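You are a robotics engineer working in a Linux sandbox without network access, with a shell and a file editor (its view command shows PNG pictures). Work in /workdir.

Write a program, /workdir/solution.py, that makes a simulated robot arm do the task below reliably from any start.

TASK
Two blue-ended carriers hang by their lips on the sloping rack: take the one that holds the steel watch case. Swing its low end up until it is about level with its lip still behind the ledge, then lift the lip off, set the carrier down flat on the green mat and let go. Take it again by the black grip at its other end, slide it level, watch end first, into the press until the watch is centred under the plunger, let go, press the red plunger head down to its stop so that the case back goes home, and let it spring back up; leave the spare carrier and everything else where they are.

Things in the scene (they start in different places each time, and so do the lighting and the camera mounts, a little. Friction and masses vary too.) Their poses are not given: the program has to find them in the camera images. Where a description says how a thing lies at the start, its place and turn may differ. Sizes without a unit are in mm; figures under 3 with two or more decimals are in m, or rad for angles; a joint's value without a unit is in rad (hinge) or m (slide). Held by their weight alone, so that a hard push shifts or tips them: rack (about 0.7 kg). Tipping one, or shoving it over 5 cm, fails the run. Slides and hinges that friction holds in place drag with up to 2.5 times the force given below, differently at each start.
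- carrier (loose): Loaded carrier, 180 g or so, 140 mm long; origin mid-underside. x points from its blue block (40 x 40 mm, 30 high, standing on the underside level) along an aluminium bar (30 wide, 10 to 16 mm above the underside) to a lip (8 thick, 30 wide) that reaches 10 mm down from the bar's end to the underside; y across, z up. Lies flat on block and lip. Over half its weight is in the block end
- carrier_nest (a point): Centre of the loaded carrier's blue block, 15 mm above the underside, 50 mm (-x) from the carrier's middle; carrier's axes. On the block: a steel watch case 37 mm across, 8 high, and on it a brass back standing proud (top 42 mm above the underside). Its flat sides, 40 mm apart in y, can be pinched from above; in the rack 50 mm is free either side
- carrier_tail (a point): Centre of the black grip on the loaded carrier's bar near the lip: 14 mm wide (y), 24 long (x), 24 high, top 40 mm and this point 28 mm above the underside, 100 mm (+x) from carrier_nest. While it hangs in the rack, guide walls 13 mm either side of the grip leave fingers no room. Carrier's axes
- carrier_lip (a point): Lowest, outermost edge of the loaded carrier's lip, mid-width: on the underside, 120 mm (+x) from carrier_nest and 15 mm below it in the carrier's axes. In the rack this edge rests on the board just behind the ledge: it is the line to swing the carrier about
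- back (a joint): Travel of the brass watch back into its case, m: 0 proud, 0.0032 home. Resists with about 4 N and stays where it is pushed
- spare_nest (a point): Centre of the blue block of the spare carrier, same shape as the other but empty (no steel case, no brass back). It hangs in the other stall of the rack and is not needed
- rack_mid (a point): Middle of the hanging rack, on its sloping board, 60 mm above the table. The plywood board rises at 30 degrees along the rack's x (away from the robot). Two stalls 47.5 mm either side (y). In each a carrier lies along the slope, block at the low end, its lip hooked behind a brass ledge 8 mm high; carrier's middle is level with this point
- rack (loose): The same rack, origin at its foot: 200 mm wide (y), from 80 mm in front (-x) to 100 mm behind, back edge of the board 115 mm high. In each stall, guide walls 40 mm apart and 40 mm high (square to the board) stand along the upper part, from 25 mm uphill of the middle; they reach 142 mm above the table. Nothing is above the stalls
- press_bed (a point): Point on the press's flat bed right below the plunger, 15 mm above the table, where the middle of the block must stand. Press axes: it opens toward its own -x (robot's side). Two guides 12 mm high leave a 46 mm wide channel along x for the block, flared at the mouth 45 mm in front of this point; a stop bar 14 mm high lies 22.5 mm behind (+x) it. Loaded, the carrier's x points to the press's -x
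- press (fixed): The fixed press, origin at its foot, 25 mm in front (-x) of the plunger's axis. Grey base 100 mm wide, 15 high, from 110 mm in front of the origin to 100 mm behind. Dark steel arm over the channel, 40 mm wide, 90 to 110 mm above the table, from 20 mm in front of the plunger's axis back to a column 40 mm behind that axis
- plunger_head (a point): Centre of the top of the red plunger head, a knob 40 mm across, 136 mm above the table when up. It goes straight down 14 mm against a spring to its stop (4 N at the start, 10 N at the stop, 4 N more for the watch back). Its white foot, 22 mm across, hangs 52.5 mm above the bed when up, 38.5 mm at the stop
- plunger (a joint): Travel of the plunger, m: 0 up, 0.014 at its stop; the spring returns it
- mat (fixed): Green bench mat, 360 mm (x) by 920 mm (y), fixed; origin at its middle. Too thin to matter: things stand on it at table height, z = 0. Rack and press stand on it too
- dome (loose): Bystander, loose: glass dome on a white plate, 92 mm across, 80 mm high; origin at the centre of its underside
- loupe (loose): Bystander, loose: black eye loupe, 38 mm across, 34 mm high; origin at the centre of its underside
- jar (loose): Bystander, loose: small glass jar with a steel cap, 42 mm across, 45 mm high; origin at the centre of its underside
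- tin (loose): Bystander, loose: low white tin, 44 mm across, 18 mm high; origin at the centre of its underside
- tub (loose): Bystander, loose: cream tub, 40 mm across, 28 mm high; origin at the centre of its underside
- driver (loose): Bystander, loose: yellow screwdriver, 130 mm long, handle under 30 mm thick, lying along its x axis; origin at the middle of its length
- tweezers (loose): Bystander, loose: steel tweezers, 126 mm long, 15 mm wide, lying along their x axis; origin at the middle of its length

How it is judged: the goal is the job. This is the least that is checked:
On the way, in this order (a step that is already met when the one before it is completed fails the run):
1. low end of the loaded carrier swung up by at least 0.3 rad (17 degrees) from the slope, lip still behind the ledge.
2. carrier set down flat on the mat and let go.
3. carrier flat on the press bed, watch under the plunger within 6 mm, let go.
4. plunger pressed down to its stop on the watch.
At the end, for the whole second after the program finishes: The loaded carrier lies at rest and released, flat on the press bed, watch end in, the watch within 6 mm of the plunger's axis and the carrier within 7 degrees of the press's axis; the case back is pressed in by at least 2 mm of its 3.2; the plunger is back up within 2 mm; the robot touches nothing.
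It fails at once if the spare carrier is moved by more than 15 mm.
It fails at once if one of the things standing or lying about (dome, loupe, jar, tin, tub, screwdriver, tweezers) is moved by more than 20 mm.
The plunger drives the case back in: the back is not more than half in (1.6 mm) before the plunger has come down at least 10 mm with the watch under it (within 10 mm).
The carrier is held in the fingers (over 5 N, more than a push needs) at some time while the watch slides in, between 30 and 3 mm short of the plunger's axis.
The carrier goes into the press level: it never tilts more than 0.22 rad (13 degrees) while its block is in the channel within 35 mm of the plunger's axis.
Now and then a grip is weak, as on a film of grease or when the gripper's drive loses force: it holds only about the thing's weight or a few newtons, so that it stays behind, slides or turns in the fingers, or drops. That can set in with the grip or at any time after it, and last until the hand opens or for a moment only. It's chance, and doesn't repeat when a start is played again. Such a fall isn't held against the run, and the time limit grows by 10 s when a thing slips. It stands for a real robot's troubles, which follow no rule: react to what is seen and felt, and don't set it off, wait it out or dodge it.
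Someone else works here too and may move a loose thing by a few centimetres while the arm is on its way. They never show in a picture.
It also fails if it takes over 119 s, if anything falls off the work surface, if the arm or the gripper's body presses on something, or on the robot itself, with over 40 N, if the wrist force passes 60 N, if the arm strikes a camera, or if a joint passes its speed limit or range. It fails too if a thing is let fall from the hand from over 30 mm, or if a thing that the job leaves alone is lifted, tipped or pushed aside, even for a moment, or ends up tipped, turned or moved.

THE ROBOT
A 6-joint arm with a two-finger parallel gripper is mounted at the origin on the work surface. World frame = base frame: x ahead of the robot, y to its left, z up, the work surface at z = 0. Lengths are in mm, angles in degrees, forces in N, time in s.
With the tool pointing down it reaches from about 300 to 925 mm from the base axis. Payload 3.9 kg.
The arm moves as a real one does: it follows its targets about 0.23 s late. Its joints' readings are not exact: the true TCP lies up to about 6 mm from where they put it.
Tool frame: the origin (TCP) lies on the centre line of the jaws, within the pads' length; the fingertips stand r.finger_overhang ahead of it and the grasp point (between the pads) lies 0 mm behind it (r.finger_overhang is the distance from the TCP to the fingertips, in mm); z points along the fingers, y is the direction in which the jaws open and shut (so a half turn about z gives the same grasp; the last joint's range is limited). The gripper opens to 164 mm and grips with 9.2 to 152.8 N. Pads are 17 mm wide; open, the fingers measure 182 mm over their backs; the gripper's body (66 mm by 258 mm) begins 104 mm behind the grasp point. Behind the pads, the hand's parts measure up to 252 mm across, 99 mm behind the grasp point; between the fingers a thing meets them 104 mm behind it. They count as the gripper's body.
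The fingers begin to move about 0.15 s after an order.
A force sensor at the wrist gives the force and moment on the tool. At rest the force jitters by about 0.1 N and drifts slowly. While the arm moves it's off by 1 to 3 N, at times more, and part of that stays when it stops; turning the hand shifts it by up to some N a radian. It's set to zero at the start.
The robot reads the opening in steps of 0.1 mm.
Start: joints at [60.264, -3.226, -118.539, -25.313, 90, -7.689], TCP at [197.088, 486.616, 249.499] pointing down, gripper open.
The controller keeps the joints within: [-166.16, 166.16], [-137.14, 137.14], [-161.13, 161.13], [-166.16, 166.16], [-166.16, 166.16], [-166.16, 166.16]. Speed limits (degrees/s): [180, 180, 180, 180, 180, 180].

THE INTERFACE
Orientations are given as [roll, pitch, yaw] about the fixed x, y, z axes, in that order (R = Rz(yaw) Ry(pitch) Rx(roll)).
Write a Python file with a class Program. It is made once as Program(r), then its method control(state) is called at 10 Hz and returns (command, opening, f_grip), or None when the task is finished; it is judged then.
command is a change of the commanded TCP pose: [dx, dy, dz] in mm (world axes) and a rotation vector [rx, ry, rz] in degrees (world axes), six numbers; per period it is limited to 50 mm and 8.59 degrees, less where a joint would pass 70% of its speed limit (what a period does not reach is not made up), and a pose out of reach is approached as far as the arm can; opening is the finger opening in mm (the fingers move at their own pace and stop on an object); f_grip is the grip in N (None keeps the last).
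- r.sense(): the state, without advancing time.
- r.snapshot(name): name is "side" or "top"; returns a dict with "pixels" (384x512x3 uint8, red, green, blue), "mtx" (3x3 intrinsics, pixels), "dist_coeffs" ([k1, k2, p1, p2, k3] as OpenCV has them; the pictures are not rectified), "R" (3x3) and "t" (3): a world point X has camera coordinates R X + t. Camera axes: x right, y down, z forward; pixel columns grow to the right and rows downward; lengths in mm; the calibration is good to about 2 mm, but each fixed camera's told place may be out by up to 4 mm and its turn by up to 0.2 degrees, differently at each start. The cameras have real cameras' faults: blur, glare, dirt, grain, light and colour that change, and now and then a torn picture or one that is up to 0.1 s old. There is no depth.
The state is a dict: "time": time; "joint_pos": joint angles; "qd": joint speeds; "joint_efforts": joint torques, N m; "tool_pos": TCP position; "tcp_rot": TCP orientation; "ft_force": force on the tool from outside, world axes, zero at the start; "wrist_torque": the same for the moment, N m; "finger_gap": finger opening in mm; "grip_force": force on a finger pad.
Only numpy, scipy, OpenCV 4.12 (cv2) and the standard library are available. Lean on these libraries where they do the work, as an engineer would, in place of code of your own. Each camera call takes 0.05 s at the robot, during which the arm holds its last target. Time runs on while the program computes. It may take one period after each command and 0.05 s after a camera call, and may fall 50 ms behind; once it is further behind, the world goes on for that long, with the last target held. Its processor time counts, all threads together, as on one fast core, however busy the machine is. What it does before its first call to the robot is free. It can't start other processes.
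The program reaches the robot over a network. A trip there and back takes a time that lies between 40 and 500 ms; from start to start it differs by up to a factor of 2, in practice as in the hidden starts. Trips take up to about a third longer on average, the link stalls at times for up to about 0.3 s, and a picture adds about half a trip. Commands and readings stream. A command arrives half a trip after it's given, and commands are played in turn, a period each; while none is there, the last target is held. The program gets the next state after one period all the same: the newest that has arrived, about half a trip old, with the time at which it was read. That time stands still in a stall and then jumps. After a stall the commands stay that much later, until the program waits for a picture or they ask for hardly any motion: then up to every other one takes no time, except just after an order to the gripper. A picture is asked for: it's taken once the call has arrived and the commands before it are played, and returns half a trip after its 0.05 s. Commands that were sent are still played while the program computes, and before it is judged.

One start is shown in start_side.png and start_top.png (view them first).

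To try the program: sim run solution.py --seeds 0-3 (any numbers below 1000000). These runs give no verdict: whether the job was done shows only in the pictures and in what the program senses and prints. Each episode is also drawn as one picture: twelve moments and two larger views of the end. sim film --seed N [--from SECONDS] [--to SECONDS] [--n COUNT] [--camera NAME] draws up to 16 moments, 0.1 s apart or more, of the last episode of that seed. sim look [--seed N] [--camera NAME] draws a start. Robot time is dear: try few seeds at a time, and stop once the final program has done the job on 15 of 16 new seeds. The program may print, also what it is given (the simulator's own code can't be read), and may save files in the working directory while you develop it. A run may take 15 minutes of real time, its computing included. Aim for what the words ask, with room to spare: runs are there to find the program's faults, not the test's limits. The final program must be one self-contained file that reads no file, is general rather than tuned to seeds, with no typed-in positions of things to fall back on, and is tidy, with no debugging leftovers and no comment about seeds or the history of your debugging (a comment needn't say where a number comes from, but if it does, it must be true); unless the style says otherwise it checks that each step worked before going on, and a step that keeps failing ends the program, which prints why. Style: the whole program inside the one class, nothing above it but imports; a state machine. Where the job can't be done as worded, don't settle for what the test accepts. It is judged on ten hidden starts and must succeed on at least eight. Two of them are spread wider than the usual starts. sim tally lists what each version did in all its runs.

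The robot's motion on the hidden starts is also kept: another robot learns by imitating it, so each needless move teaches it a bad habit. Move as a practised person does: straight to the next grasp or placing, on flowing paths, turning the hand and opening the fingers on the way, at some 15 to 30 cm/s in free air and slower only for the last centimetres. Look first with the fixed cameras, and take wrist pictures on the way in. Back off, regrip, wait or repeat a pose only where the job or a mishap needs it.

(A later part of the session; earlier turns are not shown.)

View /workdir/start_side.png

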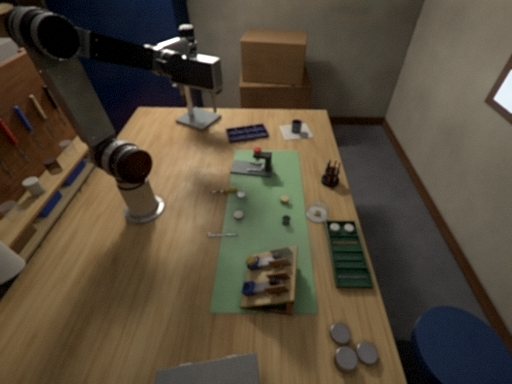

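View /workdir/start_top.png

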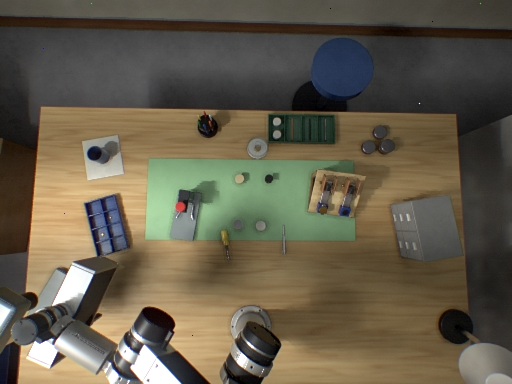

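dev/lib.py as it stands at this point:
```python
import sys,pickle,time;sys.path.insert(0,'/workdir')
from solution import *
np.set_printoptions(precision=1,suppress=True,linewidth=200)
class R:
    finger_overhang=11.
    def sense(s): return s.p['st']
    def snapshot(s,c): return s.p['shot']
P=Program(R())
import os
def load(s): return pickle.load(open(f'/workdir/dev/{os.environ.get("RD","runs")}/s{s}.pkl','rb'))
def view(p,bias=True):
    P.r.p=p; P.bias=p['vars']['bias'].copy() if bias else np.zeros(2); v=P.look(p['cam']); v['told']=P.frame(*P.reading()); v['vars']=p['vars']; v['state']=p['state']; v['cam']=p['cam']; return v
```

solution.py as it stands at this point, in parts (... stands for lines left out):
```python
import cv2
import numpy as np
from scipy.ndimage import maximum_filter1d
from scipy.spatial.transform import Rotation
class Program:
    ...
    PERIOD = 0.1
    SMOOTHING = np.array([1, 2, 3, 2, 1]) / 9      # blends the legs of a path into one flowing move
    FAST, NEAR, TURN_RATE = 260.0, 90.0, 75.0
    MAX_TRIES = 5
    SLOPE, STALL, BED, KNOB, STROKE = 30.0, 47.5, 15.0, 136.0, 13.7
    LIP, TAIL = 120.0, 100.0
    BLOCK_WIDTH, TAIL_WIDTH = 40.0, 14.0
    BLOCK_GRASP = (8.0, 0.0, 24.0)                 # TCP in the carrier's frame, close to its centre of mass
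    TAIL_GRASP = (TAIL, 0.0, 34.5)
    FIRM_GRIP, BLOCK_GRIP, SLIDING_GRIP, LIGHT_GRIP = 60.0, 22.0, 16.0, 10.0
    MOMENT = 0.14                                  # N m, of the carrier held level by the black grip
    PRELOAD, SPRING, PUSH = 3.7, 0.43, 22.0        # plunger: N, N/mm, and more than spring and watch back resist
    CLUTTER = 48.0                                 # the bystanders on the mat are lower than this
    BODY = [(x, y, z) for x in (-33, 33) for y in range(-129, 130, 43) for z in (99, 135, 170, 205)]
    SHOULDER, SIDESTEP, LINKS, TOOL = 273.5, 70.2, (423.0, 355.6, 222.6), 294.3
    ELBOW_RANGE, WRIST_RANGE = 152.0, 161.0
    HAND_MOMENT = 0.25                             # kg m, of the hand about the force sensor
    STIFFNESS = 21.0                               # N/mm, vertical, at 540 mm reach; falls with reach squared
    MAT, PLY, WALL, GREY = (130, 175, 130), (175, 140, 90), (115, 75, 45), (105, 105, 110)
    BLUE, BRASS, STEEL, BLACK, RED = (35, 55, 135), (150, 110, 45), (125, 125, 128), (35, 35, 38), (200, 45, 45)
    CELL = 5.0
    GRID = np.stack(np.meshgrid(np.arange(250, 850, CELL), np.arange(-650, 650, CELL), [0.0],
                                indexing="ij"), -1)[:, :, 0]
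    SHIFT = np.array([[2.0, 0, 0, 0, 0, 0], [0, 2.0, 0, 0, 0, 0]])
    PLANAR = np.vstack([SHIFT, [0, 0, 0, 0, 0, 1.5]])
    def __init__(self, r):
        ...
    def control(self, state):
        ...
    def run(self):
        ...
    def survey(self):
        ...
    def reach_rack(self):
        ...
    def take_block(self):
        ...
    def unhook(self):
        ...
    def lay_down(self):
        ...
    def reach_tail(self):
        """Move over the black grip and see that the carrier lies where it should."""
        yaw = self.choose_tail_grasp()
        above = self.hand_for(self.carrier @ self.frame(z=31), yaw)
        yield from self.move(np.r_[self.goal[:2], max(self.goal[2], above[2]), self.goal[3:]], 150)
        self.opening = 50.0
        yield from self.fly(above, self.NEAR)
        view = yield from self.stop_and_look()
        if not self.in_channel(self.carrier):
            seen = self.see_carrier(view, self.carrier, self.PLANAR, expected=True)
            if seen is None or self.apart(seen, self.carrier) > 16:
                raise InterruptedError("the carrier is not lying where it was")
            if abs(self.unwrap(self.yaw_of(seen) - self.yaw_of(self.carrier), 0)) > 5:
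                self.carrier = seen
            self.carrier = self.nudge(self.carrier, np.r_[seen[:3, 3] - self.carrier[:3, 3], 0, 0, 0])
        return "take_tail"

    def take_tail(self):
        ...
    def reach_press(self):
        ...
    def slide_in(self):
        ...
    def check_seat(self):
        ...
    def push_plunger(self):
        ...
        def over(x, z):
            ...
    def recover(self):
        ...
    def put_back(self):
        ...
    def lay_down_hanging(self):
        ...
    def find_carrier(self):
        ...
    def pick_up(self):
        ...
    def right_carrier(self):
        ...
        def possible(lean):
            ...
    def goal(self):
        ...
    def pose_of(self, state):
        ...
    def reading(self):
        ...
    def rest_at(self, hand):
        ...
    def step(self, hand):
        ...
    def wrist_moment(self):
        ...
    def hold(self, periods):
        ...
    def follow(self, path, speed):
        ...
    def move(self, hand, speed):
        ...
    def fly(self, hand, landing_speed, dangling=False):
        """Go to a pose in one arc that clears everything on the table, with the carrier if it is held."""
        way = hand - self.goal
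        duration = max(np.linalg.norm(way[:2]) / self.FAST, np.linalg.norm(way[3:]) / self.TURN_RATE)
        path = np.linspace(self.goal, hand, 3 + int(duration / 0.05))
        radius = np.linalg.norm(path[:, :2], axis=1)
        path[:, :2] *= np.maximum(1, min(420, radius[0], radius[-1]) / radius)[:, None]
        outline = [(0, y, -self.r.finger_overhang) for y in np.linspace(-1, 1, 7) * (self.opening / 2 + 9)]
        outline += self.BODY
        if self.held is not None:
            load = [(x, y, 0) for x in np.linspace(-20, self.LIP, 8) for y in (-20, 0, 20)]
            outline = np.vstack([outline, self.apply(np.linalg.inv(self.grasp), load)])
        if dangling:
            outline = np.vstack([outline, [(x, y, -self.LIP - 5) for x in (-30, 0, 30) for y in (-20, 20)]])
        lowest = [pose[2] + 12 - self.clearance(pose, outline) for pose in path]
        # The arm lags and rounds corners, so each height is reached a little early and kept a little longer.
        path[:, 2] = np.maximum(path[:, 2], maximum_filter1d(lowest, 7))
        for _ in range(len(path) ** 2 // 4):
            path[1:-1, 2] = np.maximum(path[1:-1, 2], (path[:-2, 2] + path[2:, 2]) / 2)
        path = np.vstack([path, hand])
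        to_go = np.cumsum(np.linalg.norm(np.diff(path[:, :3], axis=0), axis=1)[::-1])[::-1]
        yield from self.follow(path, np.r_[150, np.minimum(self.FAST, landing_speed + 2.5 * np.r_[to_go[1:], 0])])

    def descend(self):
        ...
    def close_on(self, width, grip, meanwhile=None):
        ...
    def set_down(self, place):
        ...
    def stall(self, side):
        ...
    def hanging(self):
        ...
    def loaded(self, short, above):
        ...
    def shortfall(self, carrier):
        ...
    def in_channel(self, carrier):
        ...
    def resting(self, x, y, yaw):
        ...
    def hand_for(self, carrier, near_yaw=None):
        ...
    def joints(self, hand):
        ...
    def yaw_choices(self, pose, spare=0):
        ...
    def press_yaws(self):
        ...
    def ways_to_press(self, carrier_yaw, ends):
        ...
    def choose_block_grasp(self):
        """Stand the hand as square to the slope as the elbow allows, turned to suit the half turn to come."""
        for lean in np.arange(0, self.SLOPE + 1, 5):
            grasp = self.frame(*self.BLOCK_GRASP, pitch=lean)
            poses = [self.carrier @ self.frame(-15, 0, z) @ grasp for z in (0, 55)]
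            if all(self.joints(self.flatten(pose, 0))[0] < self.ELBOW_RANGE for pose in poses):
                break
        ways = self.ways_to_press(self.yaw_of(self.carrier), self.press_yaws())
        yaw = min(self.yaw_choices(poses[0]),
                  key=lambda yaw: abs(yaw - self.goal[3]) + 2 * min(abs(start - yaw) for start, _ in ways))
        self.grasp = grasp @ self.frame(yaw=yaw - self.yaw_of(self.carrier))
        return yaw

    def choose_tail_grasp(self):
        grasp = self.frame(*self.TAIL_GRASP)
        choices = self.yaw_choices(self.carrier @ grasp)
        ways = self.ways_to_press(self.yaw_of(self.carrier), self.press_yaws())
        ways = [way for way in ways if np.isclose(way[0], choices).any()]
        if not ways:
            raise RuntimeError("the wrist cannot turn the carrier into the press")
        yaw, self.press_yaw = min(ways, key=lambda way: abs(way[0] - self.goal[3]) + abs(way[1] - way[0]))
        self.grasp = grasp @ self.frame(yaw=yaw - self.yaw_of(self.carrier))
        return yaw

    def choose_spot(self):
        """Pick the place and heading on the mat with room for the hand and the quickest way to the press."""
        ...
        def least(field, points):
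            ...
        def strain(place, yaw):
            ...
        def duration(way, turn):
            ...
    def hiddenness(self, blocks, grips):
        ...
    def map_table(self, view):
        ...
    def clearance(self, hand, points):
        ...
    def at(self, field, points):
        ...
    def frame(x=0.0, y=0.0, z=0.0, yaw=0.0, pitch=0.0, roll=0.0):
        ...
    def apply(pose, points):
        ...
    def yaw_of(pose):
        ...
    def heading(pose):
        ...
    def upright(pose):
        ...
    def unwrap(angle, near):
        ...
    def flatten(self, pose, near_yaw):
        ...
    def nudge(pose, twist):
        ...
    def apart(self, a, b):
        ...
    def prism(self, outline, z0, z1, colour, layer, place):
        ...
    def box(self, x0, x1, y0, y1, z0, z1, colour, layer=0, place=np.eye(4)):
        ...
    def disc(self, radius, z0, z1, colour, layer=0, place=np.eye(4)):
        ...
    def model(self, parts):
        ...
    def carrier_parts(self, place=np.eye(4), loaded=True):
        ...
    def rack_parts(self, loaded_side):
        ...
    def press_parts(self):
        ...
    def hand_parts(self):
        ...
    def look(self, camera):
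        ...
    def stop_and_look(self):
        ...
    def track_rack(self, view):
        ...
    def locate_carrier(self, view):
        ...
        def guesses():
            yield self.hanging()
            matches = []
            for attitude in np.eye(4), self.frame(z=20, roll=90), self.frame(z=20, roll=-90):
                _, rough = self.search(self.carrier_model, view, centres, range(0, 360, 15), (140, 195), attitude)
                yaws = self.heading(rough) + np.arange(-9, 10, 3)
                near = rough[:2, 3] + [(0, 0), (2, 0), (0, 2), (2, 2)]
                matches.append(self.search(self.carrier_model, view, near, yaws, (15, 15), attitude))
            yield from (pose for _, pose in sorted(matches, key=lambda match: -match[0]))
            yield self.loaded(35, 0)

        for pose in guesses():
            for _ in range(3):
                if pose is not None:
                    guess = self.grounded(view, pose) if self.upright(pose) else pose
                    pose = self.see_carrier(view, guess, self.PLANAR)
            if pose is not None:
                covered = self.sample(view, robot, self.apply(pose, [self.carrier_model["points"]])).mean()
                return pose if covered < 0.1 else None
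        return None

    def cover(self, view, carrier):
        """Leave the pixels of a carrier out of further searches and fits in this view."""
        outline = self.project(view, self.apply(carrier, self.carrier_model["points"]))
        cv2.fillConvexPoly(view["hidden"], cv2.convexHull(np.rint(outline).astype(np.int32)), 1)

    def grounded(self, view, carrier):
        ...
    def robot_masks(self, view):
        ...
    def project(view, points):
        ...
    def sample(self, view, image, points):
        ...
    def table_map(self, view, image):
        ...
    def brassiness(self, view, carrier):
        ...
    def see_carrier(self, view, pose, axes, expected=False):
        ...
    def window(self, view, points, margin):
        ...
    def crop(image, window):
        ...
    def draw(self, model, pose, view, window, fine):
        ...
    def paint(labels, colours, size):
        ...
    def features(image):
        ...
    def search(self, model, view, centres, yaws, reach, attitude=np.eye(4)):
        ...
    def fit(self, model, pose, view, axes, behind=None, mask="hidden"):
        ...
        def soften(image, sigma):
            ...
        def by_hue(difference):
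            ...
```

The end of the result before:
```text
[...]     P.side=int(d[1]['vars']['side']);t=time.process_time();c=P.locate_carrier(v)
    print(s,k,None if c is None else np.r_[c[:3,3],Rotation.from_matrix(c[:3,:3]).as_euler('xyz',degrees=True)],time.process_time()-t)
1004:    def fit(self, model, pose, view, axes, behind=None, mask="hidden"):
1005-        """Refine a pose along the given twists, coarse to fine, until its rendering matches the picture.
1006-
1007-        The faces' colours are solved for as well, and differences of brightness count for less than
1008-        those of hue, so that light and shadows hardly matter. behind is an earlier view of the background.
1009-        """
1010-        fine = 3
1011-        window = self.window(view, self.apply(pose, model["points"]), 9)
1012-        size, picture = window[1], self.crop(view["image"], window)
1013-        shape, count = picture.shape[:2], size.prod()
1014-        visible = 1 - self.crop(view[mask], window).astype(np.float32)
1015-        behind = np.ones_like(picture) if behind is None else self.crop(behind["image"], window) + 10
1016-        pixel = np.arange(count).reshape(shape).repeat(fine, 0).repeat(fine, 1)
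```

```bash
cd /workdir && cat > dev/t18.py <<'E'
import sys;sys.path.insert(0,'/workdir/dev')
from lib import *
A=[]
for s in range(12):
    d=pickle.load(open(f'/workdir/dev/start/s{s}.pkl','rb'))
    class R:
        finger_overhang=11.
        def sense(_): return d['st']
        def snapshot(_,c): return d[c]
    p=Program(R()); p.now=d['st']; p.rest_at(p.reading()); t=time.process_time(); list(p.survey()); t=time.process_time()-t
    A.append(np.r_[p.flatten(p.rack,0)[[0,1,3]],p.flatten(p.press,0)[[0,1,3]]])
for s in range(100,108):
    v=load(s)['pics'][1]['vars'];A.append(np.r_[P.flatten(v['rack'],0)[[0,1,3]],P.flatten(v['press'],0)[[0,1,3]]])
A=np.array(A);print(A,t);print(A.min(0),A.max(0),np.abs(A).min(0))
E
python3 dev/t18.py; cat dev/fk.py | head -40
```

```text
[[ 566.6  286.5  -13.9  594.6 -370.     7.3]
 [ 486.1 -211.5   13.   494.4  405.3   -3. ]
 [ 544.1  203.8  -12.3  529.6 -250.8  -15.8]
 [ 470.1 -244.8    2.3  667.7  212.   -11.4]
 [ 652.   182.1  -12.8  611.4 -217.6  -11.7]
 [ 580.6  279.7  -12.   511.8 -338.9   -4.2]
 [ 485.8  258.1  -13.9  597.9 -358.4  -12.2]
 [ 524.  -342.7   -7.3  522.   301.7   11.6]
 [ 489.2  164.    -2.8  649.1 -170.    -9.3]
 [ 609.2 -209.2    7.7  611.1  213.7   14.7]
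 [ 456.1  281.3   13.6  534.1 -273.    -1.8]
 [ 489.7  174.   -13.9  629.7 -276.   -12.7]
 [ 515.2  339.   -13.2  578.4 -370.3   14.2]
 [ 454.3 -220.7    2.5  513.7  375.9   -4.4]
 [ 542.9  374.8   -6.1  510.9 -354.3    1.9]
 [ 511.7 -187.6   10.4  524.4  272.7    6. ]
 [ 564.7  229.1   -0.3  564.  -175.    -3.5]
 [ 581.5  305.3   -0.1  537.6 -197.8    1. ]
 [ 580.7  329.    -1.4  591.7 -338.5   16.5]
 [ 553.5  219.5    7.   520.8 -222.    16.7]] 1.731913918
[ 454.3 -342.7  -13.9  494.4 -370.3  -15.8] [652.  374.8  13.6 667.7 405.3  16.7] [454.3 164.    0.1 494.4 170.    1. ]
import pickle,numpy as np,cv2
from scipy.optimize import least_squares
from scipy.spatial.transform import Rotation as Ro
np.set_printoptions(precision=3,suppress=True,linewidth=200)
log,pics=pickle.load(open('/workdir/dev/probe1.pkl','rb'))
Q=np.radians([l[0]['joint_pos'] for l in log]);P=np.array([l[0]['tool_pos'] for l in log]);R=Ro.from_euler('xyz',[l[0]['tcp_rot'] for l in log],degrees=True).as_matrix()
for c,p,st in pics[::2]: print(st['joint_pos'],st['tool_pos'],st['tcp_rot'])
er=np.c_[np.cos(Q[:,0]),np.sin(Q[:,0]),0*Q[:,0]];et=np.c_[-er[:,1],er[:,0],er[:,2]];ez=np.array([0,0,1.])+0*er
u=lambda a:np.sin(a)[:,None]*er+np.cos(a)[:,None]*ez
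a1=Q[:,1];a2=a1-Q[:,2];a3=a2+Q[:,3]
A=np.stack([ez,er,et,u(a1),u(a2),u(a3),R[:,:,2]],-1).reshape(-1,7)
x,res,*_=np.linalg.lstsq(A,P.ravel(),rcond=None);print(x,np.abs(A@x-P.ravel()).max())
for i in (0,30,60,100): print(np.degrees(Q[i]),'\n',np.stack([u(a3)[i],et[i],u(a3+np.pi/2)[i]])@R[i])
T=np.array([l[0]['wrist_torque'] for l in log])[:150]; g=np.cross(R[:150,:,2],[0,0,-1.]); k=(g*T).sum()/(g*g).sum(); print(k,(T-k*g).std(0))
ims=[p['pixels'][...,::-1] for c,p,st in pics]
cv2.imwrite('/tmp/a.png',np.vstack([np.hstack([cv2.resize(a,(800,600),interpolation=cv2.INTER_CUBIC) for a in r]) for r in [[ims[4][190:310,80:240],ims[8][190:310,270:430]],[ims[7][95:215,170:330],ims[9][110:260,110:310]]]]))
```

```bash
cd /workdir && cat > dev/t19.py <<'E'
import sys;sys.path.insert(0,'/workdir/dev')
from lib import *
rng=np.random.default_rng(1)
d=pickle.load(open('/workdir/dev/start/s0.pkl','rb'))
class R:
    finger_overhang=11.
    def sense(_): return d['st']
    def snapshot(_,c): return d[c]
p=Program(R()); p.now=d['st']; st0=p.reading(); p.first=p.look('top')
def q(h):
    pose=p.frame(*h); w=p.apply(pose,[0,0,p.TOOL]); base=np.arctan2(w[1],w[0])-np.arcsin(p.SIDESTEP/np.hypot(*w[:2]))
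    left=np.array([-np.sin(base),np.cos(base),0]); out=np.array([np.cos(base),np.sin(base),0]); link=np.cross(left,pose[:3,2]); link/=np.linalg.norm(link)
    span=w-p.LINKS[2]*link-p.SIDESTEP*left-[0,0,p.SHOULDER]
    return (*p.joints(h),np.linalg.norm(span))
rec=[]
def step(h):
    p.trail=np.vstack([p.trail[1:],h]); o=p.SMOOTHING@p.trail; p.sent=o; rec.append((p.state,o,p.held,p.grasp,p.opening)); return o
p.step=step
def go(g):
    try:
        while True: next(g)
    except StopIteration as e: return e.value
def sl():
    yield from p.hold(6); return p.first
def cl(w,g,m=None):
    yield from p.hold(8); p.held=w; p.opening=0
    if m: m()
def sd(place):
    yield from p.move(p.hand_for(place),40); p.opening=p.held+22; p.held=None; p.carrier=place; p.rested=True
p.stop_and_look=sl;p.close_on=cl;p.set_down=sd;p.track_rack=lambda v:False;p.see_carrier=lambda v,pose,*a,**k:pose
p.fit=lambda m,pose,*a,**k:dict(pose=pose);p.cover=lambda *a:None
mt=p.map_table
def rackh(P_):
    x,y,z=p.apply(np.linalg.inv(p.rack),P_).T; h=np.where((x>-80)&(x<100)&(abs(y)<100),np.minimum(60+x*.577,115),0.)
    h=np.where((x>2)&(x<82)&(abs(abs(y)-47.5)<26),np.minimum(106+x*.577,142),h); h=np.where((x>-82)&(x<-20)&(abs(y+p.side*47.5)<20),np.minimum(95+x*.577,80),h)
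    x,y,z=p.apply(np.linalg.inv(p.press),P_).T; h=np.where((x>-20)&(x<70)&(abs(y)<20),np.where(x<20,136,110),h); return h
for k in range(int(sys.argv[1])):
    sg=rng.choice([-1,1]); p.rack=p.frame(rng.uniform(410,700),sg*rng.uniform(130,400),0,rng.uniform(-26,26)); p.press=p.frame(rng.uniform(450,715),-sg*rng.uniform(140,425),0,rng.uniform(-30,30)); p.side=rng.choice([-1,1])
    img=np.zeros(p.GRID.shape,np.float32)+(170,130,90); G=p.GRID
    img[(abs(G[...,0]-570)<180)&(abs(G[...,1])<460)]=p.MAT
    x,y,_=np.moveaxis(p.apply(np.linalg.inv(p.press),G),-1,0); img[(abs(x+30)<108)&(abs(y)<54)]=100
    mid=(p.rack[1,3]-sg*100+p.press[1,3]+sg*50)/2
    for x0,r in ((745,46),(700,20),(670,22),(455,22),(440,20),(400,30),(400,12)): img[np.hypot(G[...,0]-x0-rng.uniform(-25,25),G[...,1]-mid-rng.uniform(-130,130))<r]=100
    p.table_map=lambda v,i:img.astype(np.float32); p.free=None; mt(p.first); p.map_table=lambda v:None
    p.rest_at(st0); p.held=None; p.rested=False; rec.clear()
    cfg=f'{k} {p.flatten(p.rack,0)[[0,1,3]]} {p.flatten(p.press,0)[[0,1,3]]} {p.side}'
    try:
        for s in 'reach_rack take_block unhook lay_down reach_tail'.split(): p.state=s; go(getattr(p,s)())
        p.state='take_tail'; go(p.descend()); go(cl(14,60)); go(p.move(p.goal+[0,0,40,0,0],60))
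        for s in 'reach_press slide_in'.split(): p.state=s; go(getattr(p,s)())
    except RuntimeError as e: print(cfg,'ERR',p.state,e); continue
    J=np.array([q(r[1]) for r in rec]); rad=min(np.hypot(*r[1][:2]) for r in rec)
    body=[(x,y,z) for x in(-33,0,33) for y in range(-129,130,21) for z in(99,150,237)]
    cl_=[ (lambda B:np.min(B[:,2]-rackh(B)))(p.apply(p.frame(*r[1]),body)) for r in rec]
    bad=J[:,0].max()>157 or abs(J[:,1]).max()>163 or J[:,2].max()>765 or min(cl_)<8 or rad<310
    if bad: print(cfg,'elbow %.0f'%J[:,0].max(),rec[J[:,0].argmax()][0],'wrist %.0f'%abs(J[:,1]).max(),rec[abs(J[:,1]).argmax()][0],'span %.0f'%J[:,2].max(),'clear %.0f'%min(cl_),rec[int(np.argmin(cl_))][0],'rad %.0f'%rad)
print('end')
E
OMP_NUM_THREADS=1 python3 dev/t19.py 150
```

```text
2 [ 485.4 -356.8    0.5] [585.4 354.6 -21.1] 1 elbow 158 reach_rack wrist 127 slide_in span 410 clear 96 reach_press rad 419
3 [ 652.3 -206.1  -14.8] [619.4 369.4  27.8] 1 elbow 158 reach_rack wrist 106 lay_down span 435 clear 107 take_block rad 422
12 [ 608.7 -172.2   -5.9] [455.3 163.3 -17. ] -1 elbow 163 reach_rack wrist 144 slide_in span 399 clear 107 take_block rad 357
15 [598.2 287.9 -22.6] [ 463.8 -200.2  -21.7] 1 elbow 162 slide_in wrist 132 unhook span 470 clear 94 reach_press rad 323
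24 [ 500.7 -198.9   12.8] [545.2 164.8  -7.8] -1 elbow 159 reach_rack wrist 159 slide_in span 399 clear 103 take_block rad 415
30 [ 583.8 -273.1   -2.9] [603.8 372.  -17. ] -1 elbow 161 reach_rack wrist 131 slide_in span 425 clear 55 reach_press rad 419
32 [ 550.1 -226.7    2.3] [609.9 322.4  -4.1] -1 elbow 163 reach_rack wrist 150 slide_in span 399 clear 106 lay_down rad 419
36 [ 478.7 -346.3    7.4] [662.4 254.3  -3. ] 1 elbow 159 reach_rack wrist 159 slide_in span 399 clear 103 take_block rad 419
47 [ 632.9 -207.4   -1.4] [602.7 243.5 -16.6] 1 elbow 161 reach_rack wrist 142 slide_in span 409 clear 93 reach_press rad 419
52 [ 518.3 -332.6  -19.1] [548.5 262.9  27.2] 1 elbow 155 reach_rack wrist 164 unhook span 427 clear 99 take_block rad 419
53 [ 535.3 -336.9  -13.8] [689.6 219.7  28.8] 1 elbow 163 reach_rack wrist 161 slide_in span 408 clear 103 take_block rad 419
55 [ 605.7 -344.1  -23.3] [551.2 316.5 -28.7] -1 elbow 162 reach_rack wrist 120 slide_in span 455 clear 105 reach_press rad 419
57 [ 586.2 -393.6   -3.3] [497.5 150.5  16.1] 1 elbow 160 reach_press wrist 145 unhook span 441 clear 93 reach_press rad 338
68 [ 660.7 -149.5    8.2] [488.8 204.1  21.2] 1 elbow 159 reach_press wrist 155 unhook span 417 clear 90 reach_press rad 349
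72 [ 542.  -132.4    1. ] [483.5 141.5  17.8] 1 elbow 162 slide_in wrist 165 unhook span 438 clear 87 take_block rad 322
77 [460.6 256.1 -23.2] [ 502.3 -158.6   -2.6] -1 elbow 158 reach_press wrist 145 unhook span 401 clear 87 take_block rad 354
81 [ 478.1 -393.5   -9.4] [481.2 400.8 -20.5] -1 elbow 160 reach_rack wrist 118 slide_in span 408 clear 89 reach_press rad 419
84 [ 581.2 -174.   -18.9] [507.4 232.8   3.5] 1 elbow 157 reach_rack wrist 104 reach_tail span 432 clear 94 reach_press rad 395
85 [ 576.  -301.3  -23.9] [665.9 290.   25.1] -1 elbow 165 reach_rack wrist 104 reach_tail span 409 clear 107 take_block rad 419
89 [ 565.8 -387.   -16.5] [462.9 318.7 -11.4] -1 elbow 161 reach_rack wrist 134 slide_in span 456 clear 107 take_block rad 419
93 [ 548.3 -151.9    3.9] [470.4 165.4  28.2] -1 elbow 163 slide_in wrist 159 slide_in span 460 clear 99 take_block rad 323
94 [ 681.1 -389.5  -22. ] [481.7 156.5   0.3] -1 elbow 160 slide_in wrist 163 unhook span 540 clear 107 take_block rad 338
109 [ 518.4 -286.     6.3] [583.7 269.   -8.9] 1 elbow 158 reach_rack wrist 148 slide_in span 399 clear 86 reach_press rad 419
112 [504.3 367.5 -19.2] [ 469.7 -252.7  -20.5] 1 elbow 158 reach_press wrist 125 unhook span 441 clear 85 reach_press rad 354
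113 [ 571.1 -268.1    9.4] [457.4 393.3  -2.3] -1 elbow 158 reach_rack wrist 137 slide_in span 423 clear 107 take_block rad 419
118 [ 575.8 -226.2  -18.4] [589.6 344.6   7.8] -1 elbow 163 reach_rack wrist 160 slide_in span 411 clear 103 take_block rad 419
121 [ 469.  -183.7   23.1] [598.3 373.9 -18.6] -1 elbow 157 reach_rack wrist 128 slide_in span 425 clear 107 take_block rad 419
129 [ 545.1 -293.3  -20.5] [452.8 264.5   5.3] 1 elbow 160 reach_rack wrist 159 slide_in span 435 clear 99 take_block rad 368
130 [ 561.7 -292.3    9.2] [590.3 390.6 -14.7] 1 elbow 162 reach_rack wrist 131 slide_in span 423 clear 55 reach_press rad 419
132 [ 460.7 -133.1  -13.8] [480.8 141.9   9.9] -1 elbow 162 slide_in wrist 143 reach_tail span 513 clear 43 reach_tail rad 321
133 [533.9 306.2 -24.5] [ 471.2 -221.1  -10.3] 1 elbow 159 reach_press wrist 126 unhook span 432 clear 86 reach_press rad 348
136 [ 555.1 -300.    19.7] [486.7 395.4 -17.4] 1 elbow 158 reach_rack wrist 122 slide_in span 399 clear 99 reach_press rad 419
142 [ 646.7 -351.3   10. ] [453.7 165.6   4.3] -1 elbow 164 slide_in wrist 131 unhook span 527 clear 104 reach_press rad 312
149 [ 694.4 -153.2  -16.8] [617.8 172.    7.1] -1 elbow 157 reach_rack wrist 114 reach_tail span 459 clear 107 take_block rad 420
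end
```

```bash
cd /workdir && python3 - <<'E'
s=open('solution.py').read()
def rep(a,b,n=1):
    global s
    assert s.count(a)==n,(a,s.count(a))
    s=s.replace(a,b)
rep('''        path[:, :2] *= np.maximum(1, min(420, radius[0], radius[-1]) / radius)[:, None]
''','''        path[:, :2] *= np.maximum(1, min(420, radius[0], radius[-1]) / radius)[:, None]
        bend = max(self.ELBOW_RANGE, self.joints(self.goal)[0], self.joints(hand)[0]) + 1
        for pose in path:
            while self.joints(pose)[0] > bend:
                pose[:2] *= 1.005
''')
rep("yaw = min(self.yaw_choices(poses[0]),","yaw = min(self.yaw_choices(poses[0], 8),")
rep('''    def choose_tail_grasp(self):
        grasp = self.frame(*self.TAIL_GRASP)
        choices = self.yaw_choices(self.carrier @ grasp)
''','''    def choose_tail_grasp(self):
        """Stand the hand upright, or lean it toward the block if the press is too near for the elbow."""
        choices = self.yaw_choices(self.carrier @ self.frame(*self.TAIL_GRASP))
        for lean in 0, 5, 10:
            grasp = self.frame(*self.TAIL_GRASP, pitch=-lean)
            if self.joints(self.flatten(self.loaded(70, 5) @ grasp, 0))[0] < self.ELBOW_RANGE + 6:
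                break
''')
rep('''        if not self.in_channel(self.carrier):
            seen =''','''        if not self.in_channel(self.carrier) and self.hidden_share(view, view["hidden"], self.carrier) < 0.6:
            seen =''')
rep('''                covered = self.sample(view, robot, self.apply(pose, [self.carrier_model["points"]])).mean()
                return pose if covered < 0.1 else None
''','''                return pose if self.hidden_share(view, robot, pose) < 0.1 else None
''')
rep('''    def cover(self, view, carrier):''','''    def hidden_share(self, view, mask, carrier):
        """The share of the carrier's corners, most of them at the watch end, that lie under a mask."""
        return self.sample(view, mask, self.apply(carrier, [self.carrier_model["points"]])).mean()

    def cover(self, view, carrier):''')
open('solution.py','w').write(s)
E
OMP_NUM_THREADS=1 python3 dev/t19.py 200
cat > dev/t20.py <<'E'
from lib import *
for s in range(100,108):
    print(s,[round(float(P.hidden_share(v,v['hidden'],v['vars']['carrier'])),2) for v in [view(p) for p in load(s)['pics'] if p['state']=='reach_tail']])
E
cd dev; python3 t20.py
```

```text
end
100 [0.23, 0.23]
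101 [0.23]
102 [0.23]
103 [0.23]
104 [0.23, 0.23]
105 [0.23]
106 [0.23, 0.23]
107 [0.23]
```

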